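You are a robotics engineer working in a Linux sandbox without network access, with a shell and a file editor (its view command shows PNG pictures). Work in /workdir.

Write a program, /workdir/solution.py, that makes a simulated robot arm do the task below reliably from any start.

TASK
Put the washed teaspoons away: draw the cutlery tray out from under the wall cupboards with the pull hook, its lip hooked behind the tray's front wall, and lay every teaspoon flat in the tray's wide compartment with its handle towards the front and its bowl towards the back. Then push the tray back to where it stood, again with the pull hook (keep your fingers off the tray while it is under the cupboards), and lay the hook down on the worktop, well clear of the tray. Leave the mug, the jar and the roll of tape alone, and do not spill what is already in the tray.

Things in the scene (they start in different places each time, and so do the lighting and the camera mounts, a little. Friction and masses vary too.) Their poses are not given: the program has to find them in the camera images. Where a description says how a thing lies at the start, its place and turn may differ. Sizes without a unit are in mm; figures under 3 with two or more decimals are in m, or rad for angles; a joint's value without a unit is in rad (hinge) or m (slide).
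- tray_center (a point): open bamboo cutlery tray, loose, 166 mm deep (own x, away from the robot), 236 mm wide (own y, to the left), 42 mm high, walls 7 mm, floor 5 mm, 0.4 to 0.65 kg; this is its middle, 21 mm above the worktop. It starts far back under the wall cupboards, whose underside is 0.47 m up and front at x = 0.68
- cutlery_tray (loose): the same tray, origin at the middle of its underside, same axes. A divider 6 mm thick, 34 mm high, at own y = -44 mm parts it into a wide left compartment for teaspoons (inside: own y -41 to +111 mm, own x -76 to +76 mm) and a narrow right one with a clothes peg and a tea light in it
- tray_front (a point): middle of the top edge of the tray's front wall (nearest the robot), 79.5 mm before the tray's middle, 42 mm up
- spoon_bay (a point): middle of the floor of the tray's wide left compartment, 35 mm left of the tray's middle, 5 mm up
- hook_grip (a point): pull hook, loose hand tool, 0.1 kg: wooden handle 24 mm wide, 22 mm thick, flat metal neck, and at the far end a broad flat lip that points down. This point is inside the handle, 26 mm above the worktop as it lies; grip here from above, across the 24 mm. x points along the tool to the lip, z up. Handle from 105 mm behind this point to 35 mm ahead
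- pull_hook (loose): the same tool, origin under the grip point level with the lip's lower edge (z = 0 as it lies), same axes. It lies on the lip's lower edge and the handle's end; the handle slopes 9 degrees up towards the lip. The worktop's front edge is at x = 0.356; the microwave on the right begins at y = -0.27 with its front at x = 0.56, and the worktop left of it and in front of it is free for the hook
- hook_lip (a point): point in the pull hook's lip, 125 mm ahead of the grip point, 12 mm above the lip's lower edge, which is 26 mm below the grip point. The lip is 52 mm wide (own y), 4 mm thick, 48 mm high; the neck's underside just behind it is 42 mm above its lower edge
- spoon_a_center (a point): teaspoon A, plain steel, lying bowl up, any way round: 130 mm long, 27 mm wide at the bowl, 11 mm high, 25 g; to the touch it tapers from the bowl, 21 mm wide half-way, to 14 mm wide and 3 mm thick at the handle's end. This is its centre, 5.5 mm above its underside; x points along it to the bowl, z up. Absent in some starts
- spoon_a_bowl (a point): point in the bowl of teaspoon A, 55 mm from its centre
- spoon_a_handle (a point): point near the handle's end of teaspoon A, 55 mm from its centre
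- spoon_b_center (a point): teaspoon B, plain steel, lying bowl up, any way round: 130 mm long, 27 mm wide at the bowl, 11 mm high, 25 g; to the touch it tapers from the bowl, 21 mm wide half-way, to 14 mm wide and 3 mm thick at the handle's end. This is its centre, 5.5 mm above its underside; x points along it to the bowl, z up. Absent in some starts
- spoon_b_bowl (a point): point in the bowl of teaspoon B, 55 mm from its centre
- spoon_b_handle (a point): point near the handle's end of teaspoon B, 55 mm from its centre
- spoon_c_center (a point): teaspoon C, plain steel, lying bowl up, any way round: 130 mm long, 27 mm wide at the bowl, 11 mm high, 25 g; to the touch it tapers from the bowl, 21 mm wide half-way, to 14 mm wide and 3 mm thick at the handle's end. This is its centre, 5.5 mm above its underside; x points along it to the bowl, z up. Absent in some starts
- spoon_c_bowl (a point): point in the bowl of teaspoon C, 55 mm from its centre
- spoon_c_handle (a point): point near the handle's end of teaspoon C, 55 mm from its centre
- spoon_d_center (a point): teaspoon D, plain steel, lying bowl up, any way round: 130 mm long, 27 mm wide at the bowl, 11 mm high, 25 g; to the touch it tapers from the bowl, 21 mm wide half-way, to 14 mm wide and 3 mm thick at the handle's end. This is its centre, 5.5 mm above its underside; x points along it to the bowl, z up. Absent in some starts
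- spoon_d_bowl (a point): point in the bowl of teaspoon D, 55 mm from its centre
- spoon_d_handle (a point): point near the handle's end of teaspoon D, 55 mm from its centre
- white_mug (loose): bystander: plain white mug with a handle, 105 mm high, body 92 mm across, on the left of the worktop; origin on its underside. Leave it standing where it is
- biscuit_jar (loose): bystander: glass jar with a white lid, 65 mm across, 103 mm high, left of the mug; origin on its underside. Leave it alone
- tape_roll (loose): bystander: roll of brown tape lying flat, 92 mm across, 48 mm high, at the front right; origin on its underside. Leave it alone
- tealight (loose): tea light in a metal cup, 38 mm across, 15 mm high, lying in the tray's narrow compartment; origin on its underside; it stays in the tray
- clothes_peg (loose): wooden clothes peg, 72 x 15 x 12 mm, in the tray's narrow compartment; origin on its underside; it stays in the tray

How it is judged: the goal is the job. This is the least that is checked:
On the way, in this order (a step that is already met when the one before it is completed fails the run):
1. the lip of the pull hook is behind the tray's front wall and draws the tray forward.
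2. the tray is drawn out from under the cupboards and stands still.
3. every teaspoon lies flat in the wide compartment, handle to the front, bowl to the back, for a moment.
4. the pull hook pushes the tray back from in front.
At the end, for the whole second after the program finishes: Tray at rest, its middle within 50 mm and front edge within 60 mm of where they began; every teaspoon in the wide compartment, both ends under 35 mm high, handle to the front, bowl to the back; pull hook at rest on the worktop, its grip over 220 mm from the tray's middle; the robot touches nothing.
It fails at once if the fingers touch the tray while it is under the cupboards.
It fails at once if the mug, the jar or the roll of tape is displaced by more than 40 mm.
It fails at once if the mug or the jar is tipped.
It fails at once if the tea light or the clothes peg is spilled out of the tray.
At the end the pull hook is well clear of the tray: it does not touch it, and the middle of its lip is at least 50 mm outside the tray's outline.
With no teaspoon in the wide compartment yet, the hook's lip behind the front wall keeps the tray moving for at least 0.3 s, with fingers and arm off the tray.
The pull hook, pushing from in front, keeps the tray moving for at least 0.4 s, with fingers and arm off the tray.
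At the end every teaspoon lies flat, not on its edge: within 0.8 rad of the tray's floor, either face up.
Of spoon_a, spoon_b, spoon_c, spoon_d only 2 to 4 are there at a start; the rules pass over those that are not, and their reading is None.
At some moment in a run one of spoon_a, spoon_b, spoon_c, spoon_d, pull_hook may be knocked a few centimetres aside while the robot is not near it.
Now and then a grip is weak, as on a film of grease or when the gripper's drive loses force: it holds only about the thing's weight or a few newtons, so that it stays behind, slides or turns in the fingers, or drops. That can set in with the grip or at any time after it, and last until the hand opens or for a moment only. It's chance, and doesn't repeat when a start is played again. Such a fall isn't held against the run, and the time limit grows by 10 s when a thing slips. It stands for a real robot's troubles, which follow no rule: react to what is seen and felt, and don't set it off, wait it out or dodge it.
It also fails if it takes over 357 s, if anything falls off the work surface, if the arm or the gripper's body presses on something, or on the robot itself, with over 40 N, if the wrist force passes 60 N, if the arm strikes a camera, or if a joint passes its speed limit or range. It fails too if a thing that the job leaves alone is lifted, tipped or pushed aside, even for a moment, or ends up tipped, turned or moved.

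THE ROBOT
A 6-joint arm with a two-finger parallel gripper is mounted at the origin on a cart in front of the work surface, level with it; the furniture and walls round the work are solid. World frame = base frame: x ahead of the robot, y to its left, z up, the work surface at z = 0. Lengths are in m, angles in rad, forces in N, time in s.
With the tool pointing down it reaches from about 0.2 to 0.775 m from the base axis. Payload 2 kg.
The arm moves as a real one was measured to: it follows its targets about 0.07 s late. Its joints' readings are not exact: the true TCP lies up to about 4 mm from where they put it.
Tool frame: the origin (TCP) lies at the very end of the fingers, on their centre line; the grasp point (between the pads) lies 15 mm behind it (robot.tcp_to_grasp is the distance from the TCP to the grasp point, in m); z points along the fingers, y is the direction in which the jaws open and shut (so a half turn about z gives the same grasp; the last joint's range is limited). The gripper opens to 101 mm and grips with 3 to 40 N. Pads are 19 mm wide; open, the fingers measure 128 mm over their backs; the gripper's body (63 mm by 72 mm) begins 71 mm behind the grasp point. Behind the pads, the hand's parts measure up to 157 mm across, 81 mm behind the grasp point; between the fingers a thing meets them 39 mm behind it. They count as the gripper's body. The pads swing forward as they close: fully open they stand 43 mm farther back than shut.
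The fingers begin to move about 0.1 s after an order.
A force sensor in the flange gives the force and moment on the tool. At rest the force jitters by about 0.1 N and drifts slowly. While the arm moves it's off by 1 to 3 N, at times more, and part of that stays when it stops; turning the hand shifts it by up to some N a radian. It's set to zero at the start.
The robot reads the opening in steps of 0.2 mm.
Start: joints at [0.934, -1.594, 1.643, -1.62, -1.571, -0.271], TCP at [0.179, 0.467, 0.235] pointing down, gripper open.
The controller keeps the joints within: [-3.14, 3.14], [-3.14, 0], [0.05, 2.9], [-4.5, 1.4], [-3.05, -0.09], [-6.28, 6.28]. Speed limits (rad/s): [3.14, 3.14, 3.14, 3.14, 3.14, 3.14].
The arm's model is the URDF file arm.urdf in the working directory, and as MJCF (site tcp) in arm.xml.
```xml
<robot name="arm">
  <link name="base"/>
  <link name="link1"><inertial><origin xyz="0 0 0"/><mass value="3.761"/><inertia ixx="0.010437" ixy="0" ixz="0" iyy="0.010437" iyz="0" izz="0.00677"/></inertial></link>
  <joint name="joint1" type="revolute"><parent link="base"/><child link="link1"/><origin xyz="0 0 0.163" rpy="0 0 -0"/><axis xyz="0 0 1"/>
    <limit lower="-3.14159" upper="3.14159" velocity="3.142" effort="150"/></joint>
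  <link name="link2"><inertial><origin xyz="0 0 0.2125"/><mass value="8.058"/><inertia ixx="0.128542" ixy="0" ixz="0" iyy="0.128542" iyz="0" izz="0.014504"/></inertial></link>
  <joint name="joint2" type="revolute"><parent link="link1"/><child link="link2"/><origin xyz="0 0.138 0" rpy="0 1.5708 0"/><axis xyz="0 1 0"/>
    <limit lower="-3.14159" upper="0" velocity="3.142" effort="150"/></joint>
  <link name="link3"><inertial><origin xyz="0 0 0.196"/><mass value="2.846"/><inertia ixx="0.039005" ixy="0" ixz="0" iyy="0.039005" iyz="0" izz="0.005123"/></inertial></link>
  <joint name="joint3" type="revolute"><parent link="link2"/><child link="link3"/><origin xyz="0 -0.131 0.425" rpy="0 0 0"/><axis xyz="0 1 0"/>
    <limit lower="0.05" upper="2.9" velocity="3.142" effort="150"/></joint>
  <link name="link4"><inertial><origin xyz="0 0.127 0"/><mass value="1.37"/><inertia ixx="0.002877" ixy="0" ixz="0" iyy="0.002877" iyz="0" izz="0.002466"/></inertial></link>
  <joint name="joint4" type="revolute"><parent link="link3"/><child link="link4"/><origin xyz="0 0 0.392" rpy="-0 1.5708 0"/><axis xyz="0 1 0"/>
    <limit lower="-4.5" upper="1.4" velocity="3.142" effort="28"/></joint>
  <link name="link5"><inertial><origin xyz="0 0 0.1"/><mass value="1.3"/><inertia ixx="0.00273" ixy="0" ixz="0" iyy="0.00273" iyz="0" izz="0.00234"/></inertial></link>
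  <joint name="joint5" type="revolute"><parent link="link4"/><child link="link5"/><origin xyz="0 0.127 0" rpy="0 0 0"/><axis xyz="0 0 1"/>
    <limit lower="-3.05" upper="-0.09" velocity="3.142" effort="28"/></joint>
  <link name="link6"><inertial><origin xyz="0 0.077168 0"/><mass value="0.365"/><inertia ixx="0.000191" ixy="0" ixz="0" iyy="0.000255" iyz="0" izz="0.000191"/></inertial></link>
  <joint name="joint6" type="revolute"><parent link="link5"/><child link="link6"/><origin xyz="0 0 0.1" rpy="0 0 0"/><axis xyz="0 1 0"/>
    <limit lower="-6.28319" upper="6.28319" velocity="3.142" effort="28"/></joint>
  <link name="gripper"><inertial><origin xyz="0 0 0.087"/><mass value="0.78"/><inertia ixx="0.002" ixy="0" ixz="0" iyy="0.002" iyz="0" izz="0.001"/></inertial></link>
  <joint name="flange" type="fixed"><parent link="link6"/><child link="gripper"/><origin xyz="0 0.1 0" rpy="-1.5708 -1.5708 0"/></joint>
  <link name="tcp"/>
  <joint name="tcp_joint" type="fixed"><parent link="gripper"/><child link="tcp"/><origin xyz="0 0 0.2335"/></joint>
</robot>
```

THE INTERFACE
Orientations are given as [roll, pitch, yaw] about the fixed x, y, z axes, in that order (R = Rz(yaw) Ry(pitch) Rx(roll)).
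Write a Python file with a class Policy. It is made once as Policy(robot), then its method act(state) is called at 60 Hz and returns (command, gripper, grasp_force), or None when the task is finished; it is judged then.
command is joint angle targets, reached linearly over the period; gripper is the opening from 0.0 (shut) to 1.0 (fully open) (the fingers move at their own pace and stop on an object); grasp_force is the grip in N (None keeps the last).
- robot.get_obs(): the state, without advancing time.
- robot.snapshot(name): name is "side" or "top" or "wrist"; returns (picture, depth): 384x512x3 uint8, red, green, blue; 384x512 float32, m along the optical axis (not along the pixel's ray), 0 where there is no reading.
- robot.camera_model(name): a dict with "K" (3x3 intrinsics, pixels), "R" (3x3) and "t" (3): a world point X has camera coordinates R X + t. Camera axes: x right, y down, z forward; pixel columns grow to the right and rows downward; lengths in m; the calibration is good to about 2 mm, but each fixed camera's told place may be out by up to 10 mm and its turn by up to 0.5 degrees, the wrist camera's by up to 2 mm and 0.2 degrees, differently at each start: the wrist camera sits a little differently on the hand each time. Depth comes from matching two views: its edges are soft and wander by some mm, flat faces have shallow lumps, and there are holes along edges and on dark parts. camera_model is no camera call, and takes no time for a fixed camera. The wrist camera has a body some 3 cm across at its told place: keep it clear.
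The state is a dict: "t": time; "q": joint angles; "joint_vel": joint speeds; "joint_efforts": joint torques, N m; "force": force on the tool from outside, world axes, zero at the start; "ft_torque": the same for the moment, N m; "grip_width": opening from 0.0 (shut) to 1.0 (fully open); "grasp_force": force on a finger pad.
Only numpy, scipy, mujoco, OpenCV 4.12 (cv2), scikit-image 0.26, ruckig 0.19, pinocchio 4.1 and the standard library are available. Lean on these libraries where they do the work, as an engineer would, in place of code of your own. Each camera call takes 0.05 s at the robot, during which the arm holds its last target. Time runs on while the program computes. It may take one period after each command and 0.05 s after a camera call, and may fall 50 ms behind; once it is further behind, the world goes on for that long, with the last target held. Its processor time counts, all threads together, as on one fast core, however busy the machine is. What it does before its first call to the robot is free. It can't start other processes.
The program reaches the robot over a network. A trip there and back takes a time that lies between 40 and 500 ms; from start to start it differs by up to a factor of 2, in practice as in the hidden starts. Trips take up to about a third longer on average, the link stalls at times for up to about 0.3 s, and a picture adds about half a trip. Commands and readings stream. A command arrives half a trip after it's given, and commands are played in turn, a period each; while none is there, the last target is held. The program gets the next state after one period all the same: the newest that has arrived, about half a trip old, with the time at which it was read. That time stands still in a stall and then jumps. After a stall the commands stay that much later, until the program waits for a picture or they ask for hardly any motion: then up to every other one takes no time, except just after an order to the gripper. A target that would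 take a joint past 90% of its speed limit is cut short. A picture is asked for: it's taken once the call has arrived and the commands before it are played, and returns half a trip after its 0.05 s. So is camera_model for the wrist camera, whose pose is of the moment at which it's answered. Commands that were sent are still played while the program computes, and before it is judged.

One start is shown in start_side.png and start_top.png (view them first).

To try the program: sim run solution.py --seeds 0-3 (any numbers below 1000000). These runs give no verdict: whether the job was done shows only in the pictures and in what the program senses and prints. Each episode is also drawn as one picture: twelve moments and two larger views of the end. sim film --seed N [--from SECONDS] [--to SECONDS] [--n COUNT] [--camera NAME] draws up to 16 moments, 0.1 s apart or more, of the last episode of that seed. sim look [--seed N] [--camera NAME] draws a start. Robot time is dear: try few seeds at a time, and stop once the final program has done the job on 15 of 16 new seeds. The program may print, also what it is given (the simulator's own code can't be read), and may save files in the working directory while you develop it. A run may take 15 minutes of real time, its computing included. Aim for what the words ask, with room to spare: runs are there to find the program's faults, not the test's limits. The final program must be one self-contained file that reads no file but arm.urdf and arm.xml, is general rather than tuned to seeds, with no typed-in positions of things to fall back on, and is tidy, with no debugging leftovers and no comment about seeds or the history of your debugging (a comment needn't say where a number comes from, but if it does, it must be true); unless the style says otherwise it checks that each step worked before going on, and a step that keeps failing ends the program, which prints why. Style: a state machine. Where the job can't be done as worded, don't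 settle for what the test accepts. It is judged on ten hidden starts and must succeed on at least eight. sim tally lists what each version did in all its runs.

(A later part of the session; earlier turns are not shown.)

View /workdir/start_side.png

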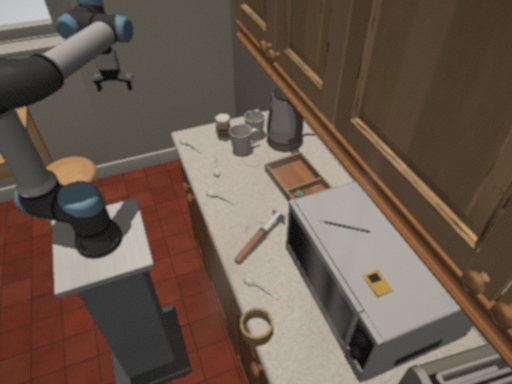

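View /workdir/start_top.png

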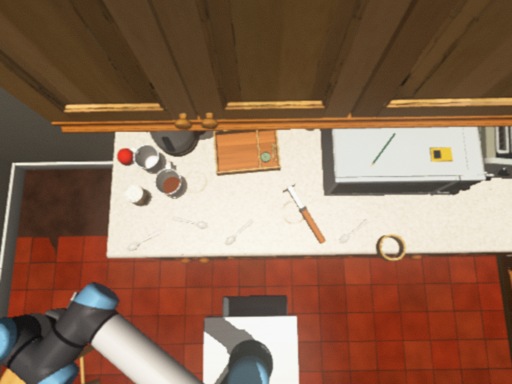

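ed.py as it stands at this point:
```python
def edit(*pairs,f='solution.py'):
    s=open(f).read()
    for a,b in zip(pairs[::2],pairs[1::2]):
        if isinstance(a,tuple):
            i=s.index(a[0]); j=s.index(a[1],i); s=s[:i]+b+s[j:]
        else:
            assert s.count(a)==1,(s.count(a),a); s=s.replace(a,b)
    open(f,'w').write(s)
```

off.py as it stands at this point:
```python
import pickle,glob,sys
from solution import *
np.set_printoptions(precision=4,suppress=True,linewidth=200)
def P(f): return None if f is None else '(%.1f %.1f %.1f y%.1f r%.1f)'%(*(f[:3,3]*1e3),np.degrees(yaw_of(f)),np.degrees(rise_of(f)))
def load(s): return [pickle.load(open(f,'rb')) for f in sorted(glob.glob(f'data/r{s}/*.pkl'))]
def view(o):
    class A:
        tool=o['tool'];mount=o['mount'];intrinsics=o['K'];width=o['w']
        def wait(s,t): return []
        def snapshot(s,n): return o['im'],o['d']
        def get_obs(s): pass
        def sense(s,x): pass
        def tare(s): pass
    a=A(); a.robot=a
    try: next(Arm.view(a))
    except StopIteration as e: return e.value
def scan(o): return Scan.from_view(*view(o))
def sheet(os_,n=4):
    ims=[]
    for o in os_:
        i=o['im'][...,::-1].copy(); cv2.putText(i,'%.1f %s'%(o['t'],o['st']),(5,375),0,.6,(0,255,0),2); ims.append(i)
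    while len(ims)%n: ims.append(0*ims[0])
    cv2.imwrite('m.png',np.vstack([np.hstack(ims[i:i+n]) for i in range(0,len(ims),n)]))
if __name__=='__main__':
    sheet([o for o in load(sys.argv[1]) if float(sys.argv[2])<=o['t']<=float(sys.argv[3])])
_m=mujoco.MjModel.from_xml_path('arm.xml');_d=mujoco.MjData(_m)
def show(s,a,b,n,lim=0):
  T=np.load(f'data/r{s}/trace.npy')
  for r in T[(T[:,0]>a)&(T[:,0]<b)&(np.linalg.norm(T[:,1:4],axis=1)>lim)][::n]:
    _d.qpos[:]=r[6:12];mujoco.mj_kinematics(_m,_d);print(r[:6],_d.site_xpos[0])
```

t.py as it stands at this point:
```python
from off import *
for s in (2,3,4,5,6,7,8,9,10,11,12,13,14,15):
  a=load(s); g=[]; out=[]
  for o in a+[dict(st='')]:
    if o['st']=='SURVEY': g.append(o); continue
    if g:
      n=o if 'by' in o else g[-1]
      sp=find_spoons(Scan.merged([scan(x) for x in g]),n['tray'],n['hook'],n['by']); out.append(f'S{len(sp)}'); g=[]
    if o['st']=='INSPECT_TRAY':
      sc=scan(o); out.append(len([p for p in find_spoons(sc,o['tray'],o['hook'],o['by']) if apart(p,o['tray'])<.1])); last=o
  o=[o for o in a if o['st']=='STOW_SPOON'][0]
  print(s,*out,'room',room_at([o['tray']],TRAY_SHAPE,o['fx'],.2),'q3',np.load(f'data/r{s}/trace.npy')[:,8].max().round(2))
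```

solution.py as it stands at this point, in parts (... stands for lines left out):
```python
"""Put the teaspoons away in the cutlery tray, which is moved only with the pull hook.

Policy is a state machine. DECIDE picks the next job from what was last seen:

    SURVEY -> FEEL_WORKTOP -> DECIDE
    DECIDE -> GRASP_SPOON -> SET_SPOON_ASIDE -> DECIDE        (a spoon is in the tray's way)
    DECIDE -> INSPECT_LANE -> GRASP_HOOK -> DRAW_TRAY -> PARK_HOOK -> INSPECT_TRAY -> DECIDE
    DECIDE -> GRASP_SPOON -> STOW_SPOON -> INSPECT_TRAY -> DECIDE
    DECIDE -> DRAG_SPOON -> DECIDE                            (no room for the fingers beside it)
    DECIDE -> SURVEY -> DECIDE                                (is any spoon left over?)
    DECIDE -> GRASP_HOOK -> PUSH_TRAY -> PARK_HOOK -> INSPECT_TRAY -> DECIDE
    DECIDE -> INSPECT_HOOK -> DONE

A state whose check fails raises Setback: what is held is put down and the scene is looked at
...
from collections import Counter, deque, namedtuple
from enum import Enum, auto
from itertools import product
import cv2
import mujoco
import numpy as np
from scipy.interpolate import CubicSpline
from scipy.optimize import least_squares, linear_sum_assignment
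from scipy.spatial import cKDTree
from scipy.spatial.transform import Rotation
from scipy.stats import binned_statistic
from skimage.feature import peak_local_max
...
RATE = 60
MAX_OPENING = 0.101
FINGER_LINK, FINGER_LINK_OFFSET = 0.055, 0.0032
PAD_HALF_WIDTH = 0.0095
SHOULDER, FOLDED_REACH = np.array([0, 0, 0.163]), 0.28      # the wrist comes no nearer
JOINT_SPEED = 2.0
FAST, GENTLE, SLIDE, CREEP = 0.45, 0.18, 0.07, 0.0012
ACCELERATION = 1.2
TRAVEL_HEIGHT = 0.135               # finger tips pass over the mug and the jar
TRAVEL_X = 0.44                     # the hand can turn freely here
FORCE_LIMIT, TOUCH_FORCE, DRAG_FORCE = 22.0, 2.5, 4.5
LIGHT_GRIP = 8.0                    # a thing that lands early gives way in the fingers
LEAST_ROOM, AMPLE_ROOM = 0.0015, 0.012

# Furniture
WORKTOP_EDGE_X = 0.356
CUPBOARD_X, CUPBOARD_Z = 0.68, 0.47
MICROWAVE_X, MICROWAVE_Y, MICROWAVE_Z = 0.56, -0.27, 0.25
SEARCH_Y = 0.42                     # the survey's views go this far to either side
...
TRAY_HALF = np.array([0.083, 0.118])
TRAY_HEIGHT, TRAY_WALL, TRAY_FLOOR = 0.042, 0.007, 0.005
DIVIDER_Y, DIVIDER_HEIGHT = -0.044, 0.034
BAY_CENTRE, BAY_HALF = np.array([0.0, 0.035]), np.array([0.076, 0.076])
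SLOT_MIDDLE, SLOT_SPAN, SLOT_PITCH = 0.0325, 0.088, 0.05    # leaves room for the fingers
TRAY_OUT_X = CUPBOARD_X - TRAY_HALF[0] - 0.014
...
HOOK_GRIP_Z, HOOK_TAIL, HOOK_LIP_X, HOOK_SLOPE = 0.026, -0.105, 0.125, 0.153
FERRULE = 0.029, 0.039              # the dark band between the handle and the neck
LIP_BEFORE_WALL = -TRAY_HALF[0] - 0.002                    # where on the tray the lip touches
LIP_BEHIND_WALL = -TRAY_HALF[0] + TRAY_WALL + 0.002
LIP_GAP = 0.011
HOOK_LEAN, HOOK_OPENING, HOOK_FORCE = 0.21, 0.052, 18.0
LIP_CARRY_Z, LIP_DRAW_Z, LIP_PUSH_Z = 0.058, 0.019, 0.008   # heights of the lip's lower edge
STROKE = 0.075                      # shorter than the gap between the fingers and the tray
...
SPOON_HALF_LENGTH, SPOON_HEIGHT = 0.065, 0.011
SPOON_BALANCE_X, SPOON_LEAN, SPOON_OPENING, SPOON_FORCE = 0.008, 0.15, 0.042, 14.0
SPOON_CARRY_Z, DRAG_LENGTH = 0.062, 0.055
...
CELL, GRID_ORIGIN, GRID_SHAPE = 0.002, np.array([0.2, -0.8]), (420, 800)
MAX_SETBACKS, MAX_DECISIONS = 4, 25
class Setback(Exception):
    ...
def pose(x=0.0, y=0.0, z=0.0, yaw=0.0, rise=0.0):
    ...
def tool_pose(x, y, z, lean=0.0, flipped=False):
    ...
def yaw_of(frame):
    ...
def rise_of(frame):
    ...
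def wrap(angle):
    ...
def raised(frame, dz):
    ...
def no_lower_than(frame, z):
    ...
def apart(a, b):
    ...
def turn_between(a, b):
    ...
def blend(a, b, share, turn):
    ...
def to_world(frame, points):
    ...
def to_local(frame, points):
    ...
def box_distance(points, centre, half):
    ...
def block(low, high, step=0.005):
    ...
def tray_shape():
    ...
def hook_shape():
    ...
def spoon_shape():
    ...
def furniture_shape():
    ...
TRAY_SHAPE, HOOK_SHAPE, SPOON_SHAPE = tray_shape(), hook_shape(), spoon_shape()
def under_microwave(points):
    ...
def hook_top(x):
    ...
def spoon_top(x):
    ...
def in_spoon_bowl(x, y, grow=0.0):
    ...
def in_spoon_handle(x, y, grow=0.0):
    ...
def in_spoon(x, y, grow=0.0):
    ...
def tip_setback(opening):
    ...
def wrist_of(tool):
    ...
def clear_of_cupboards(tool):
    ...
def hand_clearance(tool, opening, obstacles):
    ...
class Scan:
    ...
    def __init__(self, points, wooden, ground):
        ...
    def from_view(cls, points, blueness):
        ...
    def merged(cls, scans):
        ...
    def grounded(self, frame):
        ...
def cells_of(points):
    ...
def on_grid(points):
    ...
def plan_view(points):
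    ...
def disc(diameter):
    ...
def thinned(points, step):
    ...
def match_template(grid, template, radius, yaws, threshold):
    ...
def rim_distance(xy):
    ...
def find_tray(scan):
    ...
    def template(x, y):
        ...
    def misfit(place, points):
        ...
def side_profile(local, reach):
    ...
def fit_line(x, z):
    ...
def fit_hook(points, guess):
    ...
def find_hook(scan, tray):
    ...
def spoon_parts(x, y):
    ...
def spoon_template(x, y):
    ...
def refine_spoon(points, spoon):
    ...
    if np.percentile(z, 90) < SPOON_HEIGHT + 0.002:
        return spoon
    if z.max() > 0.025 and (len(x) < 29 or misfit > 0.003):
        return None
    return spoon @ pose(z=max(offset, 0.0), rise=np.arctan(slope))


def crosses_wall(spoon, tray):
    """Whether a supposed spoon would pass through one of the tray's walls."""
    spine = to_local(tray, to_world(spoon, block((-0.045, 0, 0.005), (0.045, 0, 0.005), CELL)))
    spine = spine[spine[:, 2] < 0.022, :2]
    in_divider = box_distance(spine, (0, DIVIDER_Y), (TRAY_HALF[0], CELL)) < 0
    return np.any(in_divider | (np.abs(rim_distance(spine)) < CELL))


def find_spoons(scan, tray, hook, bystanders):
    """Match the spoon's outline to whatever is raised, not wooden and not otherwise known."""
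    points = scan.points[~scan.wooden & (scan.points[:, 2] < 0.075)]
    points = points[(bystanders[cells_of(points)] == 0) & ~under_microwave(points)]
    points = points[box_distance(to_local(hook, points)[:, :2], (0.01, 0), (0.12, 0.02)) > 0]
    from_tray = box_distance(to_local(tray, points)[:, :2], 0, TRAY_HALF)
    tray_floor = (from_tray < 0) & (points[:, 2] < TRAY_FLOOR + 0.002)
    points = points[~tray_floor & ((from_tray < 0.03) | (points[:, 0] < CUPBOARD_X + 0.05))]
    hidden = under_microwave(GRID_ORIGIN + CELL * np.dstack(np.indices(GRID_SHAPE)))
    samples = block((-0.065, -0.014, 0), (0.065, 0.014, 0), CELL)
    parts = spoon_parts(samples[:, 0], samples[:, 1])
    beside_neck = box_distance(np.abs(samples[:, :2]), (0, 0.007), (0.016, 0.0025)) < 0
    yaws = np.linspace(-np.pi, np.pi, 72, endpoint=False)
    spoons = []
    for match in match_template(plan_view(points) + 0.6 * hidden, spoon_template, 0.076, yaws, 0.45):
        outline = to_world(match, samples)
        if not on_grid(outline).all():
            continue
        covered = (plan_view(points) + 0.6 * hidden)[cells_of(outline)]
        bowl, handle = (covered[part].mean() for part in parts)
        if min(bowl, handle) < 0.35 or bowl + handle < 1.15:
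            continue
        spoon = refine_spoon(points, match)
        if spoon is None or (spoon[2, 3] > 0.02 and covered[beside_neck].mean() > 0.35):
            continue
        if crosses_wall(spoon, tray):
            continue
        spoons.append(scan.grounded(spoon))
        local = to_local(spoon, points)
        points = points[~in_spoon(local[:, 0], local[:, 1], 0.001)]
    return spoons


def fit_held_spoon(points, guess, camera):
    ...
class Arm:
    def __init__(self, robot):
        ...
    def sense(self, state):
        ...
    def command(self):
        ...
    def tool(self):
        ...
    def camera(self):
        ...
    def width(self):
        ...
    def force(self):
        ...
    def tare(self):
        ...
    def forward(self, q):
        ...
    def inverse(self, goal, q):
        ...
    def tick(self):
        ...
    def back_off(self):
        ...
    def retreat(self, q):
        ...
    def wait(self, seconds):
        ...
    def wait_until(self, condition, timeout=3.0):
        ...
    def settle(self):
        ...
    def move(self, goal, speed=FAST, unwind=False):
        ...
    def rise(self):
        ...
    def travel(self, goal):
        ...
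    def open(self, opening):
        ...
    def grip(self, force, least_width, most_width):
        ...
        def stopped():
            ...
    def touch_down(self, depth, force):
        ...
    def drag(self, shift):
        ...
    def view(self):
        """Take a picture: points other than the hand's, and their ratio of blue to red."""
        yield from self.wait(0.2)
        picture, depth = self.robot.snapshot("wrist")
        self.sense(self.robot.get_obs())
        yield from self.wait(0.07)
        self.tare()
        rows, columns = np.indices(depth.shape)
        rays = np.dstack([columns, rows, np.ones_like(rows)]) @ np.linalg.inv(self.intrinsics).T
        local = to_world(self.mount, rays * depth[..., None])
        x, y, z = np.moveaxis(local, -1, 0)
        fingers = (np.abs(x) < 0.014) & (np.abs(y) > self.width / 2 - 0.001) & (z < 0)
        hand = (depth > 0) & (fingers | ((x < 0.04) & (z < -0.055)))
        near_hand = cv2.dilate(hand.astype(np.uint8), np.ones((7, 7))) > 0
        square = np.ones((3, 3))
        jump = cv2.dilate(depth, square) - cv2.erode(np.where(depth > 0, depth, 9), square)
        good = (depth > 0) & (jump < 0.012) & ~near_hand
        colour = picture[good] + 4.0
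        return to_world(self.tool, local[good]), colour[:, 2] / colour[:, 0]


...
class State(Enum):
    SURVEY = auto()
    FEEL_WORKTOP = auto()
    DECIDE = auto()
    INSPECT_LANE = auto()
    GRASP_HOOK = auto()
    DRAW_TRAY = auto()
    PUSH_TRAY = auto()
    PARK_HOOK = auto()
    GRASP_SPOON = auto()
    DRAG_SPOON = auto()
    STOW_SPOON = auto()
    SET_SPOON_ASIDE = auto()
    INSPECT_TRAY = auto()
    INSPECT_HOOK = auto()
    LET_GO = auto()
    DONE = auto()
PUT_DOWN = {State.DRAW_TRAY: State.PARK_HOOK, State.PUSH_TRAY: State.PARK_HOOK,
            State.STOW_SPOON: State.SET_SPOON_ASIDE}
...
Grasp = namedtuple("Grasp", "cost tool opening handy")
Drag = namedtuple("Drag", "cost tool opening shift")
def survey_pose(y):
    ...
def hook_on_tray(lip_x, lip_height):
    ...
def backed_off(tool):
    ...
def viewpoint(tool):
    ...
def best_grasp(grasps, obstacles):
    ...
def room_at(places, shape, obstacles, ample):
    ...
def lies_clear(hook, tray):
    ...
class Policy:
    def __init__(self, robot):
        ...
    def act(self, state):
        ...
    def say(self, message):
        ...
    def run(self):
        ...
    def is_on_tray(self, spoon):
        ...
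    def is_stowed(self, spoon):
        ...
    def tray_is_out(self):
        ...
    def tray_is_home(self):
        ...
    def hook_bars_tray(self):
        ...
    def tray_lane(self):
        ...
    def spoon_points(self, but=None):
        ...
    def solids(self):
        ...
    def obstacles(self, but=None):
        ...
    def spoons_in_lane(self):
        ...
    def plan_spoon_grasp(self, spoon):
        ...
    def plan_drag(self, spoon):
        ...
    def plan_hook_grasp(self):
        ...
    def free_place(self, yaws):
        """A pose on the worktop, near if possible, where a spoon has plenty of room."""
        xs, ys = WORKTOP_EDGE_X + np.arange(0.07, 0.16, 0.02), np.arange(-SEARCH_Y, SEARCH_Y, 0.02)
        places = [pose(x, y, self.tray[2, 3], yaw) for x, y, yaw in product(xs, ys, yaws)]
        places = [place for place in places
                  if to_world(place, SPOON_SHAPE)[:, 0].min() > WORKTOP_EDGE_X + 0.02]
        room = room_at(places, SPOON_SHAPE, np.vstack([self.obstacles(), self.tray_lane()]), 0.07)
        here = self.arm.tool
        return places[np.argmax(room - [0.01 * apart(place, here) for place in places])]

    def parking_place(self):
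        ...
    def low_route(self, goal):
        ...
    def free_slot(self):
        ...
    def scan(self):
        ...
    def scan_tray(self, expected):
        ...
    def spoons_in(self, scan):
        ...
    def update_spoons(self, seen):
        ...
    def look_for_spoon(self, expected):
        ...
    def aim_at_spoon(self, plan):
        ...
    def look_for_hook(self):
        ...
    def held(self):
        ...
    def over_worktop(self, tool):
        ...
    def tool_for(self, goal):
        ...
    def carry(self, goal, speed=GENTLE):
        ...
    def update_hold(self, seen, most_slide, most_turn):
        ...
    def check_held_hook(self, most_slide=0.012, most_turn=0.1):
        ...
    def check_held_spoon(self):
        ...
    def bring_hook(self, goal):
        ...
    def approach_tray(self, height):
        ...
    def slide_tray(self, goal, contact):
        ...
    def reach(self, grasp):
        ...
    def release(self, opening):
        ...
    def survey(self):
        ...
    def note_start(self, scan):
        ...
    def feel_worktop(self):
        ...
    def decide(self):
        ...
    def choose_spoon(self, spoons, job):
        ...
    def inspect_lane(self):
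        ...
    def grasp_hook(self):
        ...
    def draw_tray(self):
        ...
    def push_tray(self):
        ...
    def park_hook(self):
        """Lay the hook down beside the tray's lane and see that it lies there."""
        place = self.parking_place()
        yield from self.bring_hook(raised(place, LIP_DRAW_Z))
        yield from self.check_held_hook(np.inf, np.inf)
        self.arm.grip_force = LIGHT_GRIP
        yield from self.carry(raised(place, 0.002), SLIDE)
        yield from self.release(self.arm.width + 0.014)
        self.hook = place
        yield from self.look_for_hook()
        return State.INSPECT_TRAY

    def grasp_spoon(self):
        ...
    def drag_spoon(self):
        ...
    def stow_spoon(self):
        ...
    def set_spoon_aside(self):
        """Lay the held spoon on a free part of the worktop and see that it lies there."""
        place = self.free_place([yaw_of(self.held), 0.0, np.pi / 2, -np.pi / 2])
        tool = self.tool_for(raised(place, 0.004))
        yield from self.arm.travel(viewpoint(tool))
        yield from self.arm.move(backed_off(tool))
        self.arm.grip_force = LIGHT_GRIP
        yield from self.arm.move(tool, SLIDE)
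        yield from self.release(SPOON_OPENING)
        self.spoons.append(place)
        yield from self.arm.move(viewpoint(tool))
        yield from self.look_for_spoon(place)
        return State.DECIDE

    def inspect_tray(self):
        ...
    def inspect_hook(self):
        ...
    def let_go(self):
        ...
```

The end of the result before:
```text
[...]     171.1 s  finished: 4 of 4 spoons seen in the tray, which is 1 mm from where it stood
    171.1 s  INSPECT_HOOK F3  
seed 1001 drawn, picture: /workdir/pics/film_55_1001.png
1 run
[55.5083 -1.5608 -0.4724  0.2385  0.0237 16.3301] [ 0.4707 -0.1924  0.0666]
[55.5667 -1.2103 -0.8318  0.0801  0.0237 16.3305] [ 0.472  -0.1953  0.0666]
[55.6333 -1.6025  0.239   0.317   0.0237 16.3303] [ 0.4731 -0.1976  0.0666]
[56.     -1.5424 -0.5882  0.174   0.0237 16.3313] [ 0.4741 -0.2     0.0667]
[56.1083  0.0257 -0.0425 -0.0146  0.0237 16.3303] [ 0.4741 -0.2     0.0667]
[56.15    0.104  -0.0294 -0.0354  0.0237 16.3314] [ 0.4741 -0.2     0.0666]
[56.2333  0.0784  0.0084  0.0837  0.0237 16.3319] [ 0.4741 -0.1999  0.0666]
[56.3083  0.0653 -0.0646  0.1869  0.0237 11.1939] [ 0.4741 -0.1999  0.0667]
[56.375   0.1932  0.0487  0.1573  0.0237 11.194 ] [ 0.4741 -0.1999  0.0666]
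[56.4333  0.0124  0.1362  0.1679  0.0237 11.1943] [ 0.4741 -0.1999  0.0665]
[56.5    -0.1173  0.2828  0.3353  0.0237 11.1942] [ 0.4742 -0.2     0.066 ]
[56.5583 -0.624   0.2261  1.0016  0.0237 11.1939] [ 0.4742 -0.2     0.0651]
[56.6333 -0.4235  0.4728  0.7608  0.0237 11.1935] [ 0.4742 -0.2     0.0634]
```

```bash
cd /workdir; python - <<'E'
from ed import edit
edit(
("    from_tray = box_distance(","    hidden = under"),"""    from_tray = box_distance(to_local(tray, points)[:, :2], 0, TRAY_HALF)
    points = points[~part_of_tray(points, tray) & ((from_tray < 0.03) | (points[:, 0] < CUPBOARD_X + 0.05))]
""",
"def crosses_wall(",'''def part_of_tray(points, tray):
    """Which points lie on the tray's floor or walls, whose colour is unsure in deep shade."""
    xy, z = to_local(tray, points)[:, :2], points[:, 2]
    blur = np.where(z > TRAY_FLOOR + SPOON_HEIGHT + 0.002, 0.005, 0.001)
    floor = (box_distance(xy, 0, TRAY_HALF) < 0) & (z < TRAY_FLOOR + 0.002)
    wall = (np.abs(rim_distance(xy)) < TRAY_WALL / 2 + blur) & (z < TRAY_HEIGHT + 0.002)
    divider = (box_distance(xy, (0, DIVIDER_Y), (TRAY_HALF[0], 0.003)) < blur) & (z < DIVIDER_HEIGHT + 0.002)
    return floor | wall | divider


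def crosses_wall(''',
"picture[good] + 4.0","picture[good] + 1.0",
"""        room = room_at(places, SPOON_SHAPE, np.vstack([self.obstacles(), self.tray_lane()]), 0.07)
""","""        taken = np.vstack([self.obstacles(), self.tray_lane(), to_world(self.parking_place(), HOOK_SHAPE)])
        room = room_at(places, SPOON_SHAPE, taken, 0.07)
""",
"""np.inf, np.inf)
""","""np.inf, np.inf)
        yield from self.carry(raised(place, LIP_DRAW_Z))
""",
"        self.arm.grip_force = LIGHT_GRIP\n        yield from self.arm.move(tool, SLIDE)","        yield from self.arm.move(tool, SLIDE)",
"# a thing that lands early gives way","# lets the hook give way, should it land early,","should it land early, in the fingers","should it land early",
)
E
cat > t.py <<'E'
from off import *
for s in sorted(int(d[6:]) for d in glob.glob('data/r*')):
  a=load(s); g=[]; out=[]
  for o in a+[dict(st='')]:
    if o['st']=='SURVEY' and len(g)<9: g.append(o); continue
    if g:
      n=o if o.get('by') is not None else g[-1]
      sp=find_spoons(Scan.merged([scan(x) for x in g]),n['tray'],n['hook'],n['by']); out.append(f'S{len(sp)}'); g=[o] if o['st']=='SURVEY' else []
    if o['st']=='INSPECT_TRAY':
      sc=scan(o); out.append(len([p for p in find_spoons(sc,find_tray(sc),o['hook'],o['by']) if apart(p,o['tray'])<.1]))
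  print(s,*out)
E
python t.py; for r in 2000-2001 2002-2003 2004-2005 2006-2007; do sim run solution.py --seeds $r > data/f_$r.txt 2>&1 & done; wait; cat data/f_200[0-6]*.txt
```

```text
2 S3 0 1 2 3 S3 3
3 S3 0 1 2 3 S3 3
4 S4 0 1 2 3 4 4
5 S3 0 1 2 3 S3 3
6 S4 0 1 2 3 4 S4 4
7 S4 0 1 2 3 4 S4 4 4
8 S3 0 1 2 3 S3 3
9 S3 S3 0 S3 S3 2 3 S3 3
10 S3 0 1 2 3 S3 S3 3
11 S4 0 1 2 3 4 S4 4
12 S3 0 1 2 3 S3 3
13 S2 0 1 2 S2 S2 2
14 S2 S2 0 0 S2 1 2 S2 2
15 S2 S2 0 1 2 S2 2 S2 2
16 S4 0 1 2 3 4 S4 4
17 S2 0 1 2 S2 2
18 S3 0 0 1 2 3 S3 3
20 S2 S2 1 2 S2 2
23 S2 0 1 2 S2 2
29 S2 0 1 2 S2 2
33 S4 0 1 2 3 4 S4 4
1001 S4 0 1 2 3 4 S4 4
1003 S3 0 S3 1 2 3 S3 S3 S3 3
seed 2000: ran (156.92 s, 4.83 s of it while the program computed)
  peaks (forces smoothed over 0.04 s; joint_speed as a share of its limit): {'wrist_N': 5.73, 'joint_speed': 0.63}
  printed:
    155.5 s  finished: 2 of 2 spoons seen in the tray, which is 1 mm from where it stood
seed 2001: ran (160.59 s, 5.06 s of it while the program computed)
  peaks (forces smoothed over 0.04 s; joint_speed as a share of its limit): {'wrist_N': 17.43, 'joint_speed': 0.62}
  printed:
    159.1 s  finished: 3 of 3 spoons seen in the tray, which is 0 mm from where it stood
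seed 2000 drawn, picture: /workdir/pics/film_59_2000.png
seed 2001 drawn, picture: /workdir/pics/film_59_2001.png
2 run
seed 2002: ran (167.11 s, 5.08 s of it while the program computed)
  peaks (forces smoothed over 0.04 s; joint_speed as a share of its limit): {'wrist_N': 5.29, 'joint_speed': 0.62}
  printed:
    165.7 s  finished: 3 of 3 spoons seen in the tray, which is 0 mm from where it stood
seed 2003: ran (188.98 s, 5.45 s of it while the program computed)
  peaks (forces smoothed over 0.04 s; joint_speed as a share of its limit): {'wrist_N': 8.93, 'joint_speed': 0.63}
  printed:
    187.5 s  finished: 3 of 3 spoons seen in the tray, which is 1 mm from where it stood
seed 2002 drawn, picture: /workdir/pics/film_60_2002.png
seed 2003 drawn, picture: /workdir/pics/film_60_2003.png
2 run
seed 2004: ran (184.35 s, 6.06 s of it while the program computed)
  peaks (forces smoothed over 0.04 s; joint_speed as a share of its limit): {'wrist_N': 5.04, 'joint_speed': 0.63}
  printed:
    182.9 s  finished: 4 of 4 spoons seen in the tray, which is 1 mm from where it stood
seed 2005: ran (146.86 s, 4.67 s of it while the program computed)
  peaks (forces smoothed over 0.04 s; joint_speed as a share of its limit): {'wrist_N': 6.58, 'joint_speed': 0.59}
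  printed:
    145.4 s  finished: 2 of 2 spoons seen in the tray, which is 0 mm from where it stood
seed 2004 drawn, picture: /workdir/pics/film_61_2004.png
seed 2005 drawn, picture: /workdir/pics/film_61_2005.png
2 run
seed 2006: ran (179.63 s, 5.27 s of it while the program computed)
  peaks (forces smoothed over 0.04 s; joint_speed as a share of its limit): {'wrist_N': 6.97, 'joint_speed': 0.62}
  printed:
     44.8 s  DRAW_TRAY failed: it slid 2 mm and turned -12 degrees in the fingers
     95.4 s  STOW_SPOON failed: it slid 16 mm and turned -3 degrees in the fingers
    178.2 s  finished: 2 of 2 spoons seen in the tray, which is 0 mm from where it stood
seed 2007: ran (143.35 s, 4.42 s of it while the program computed)
  peaks (forces smoothed over 0.04 s; joint_speed as a share of its limit): {'wrist_N': 8.34, 'joint_speed': 0.56}
  printed:
    141.9 s  finished: 2 of 2 spoons seen in the tray, which is 1 mm from where it stood
seed 2006 drawn, picture: /workdir/pics/film_63_2006.png
seed 2007 drawn, picture: /workdir/pics/film_63_2007.png
2 run
```

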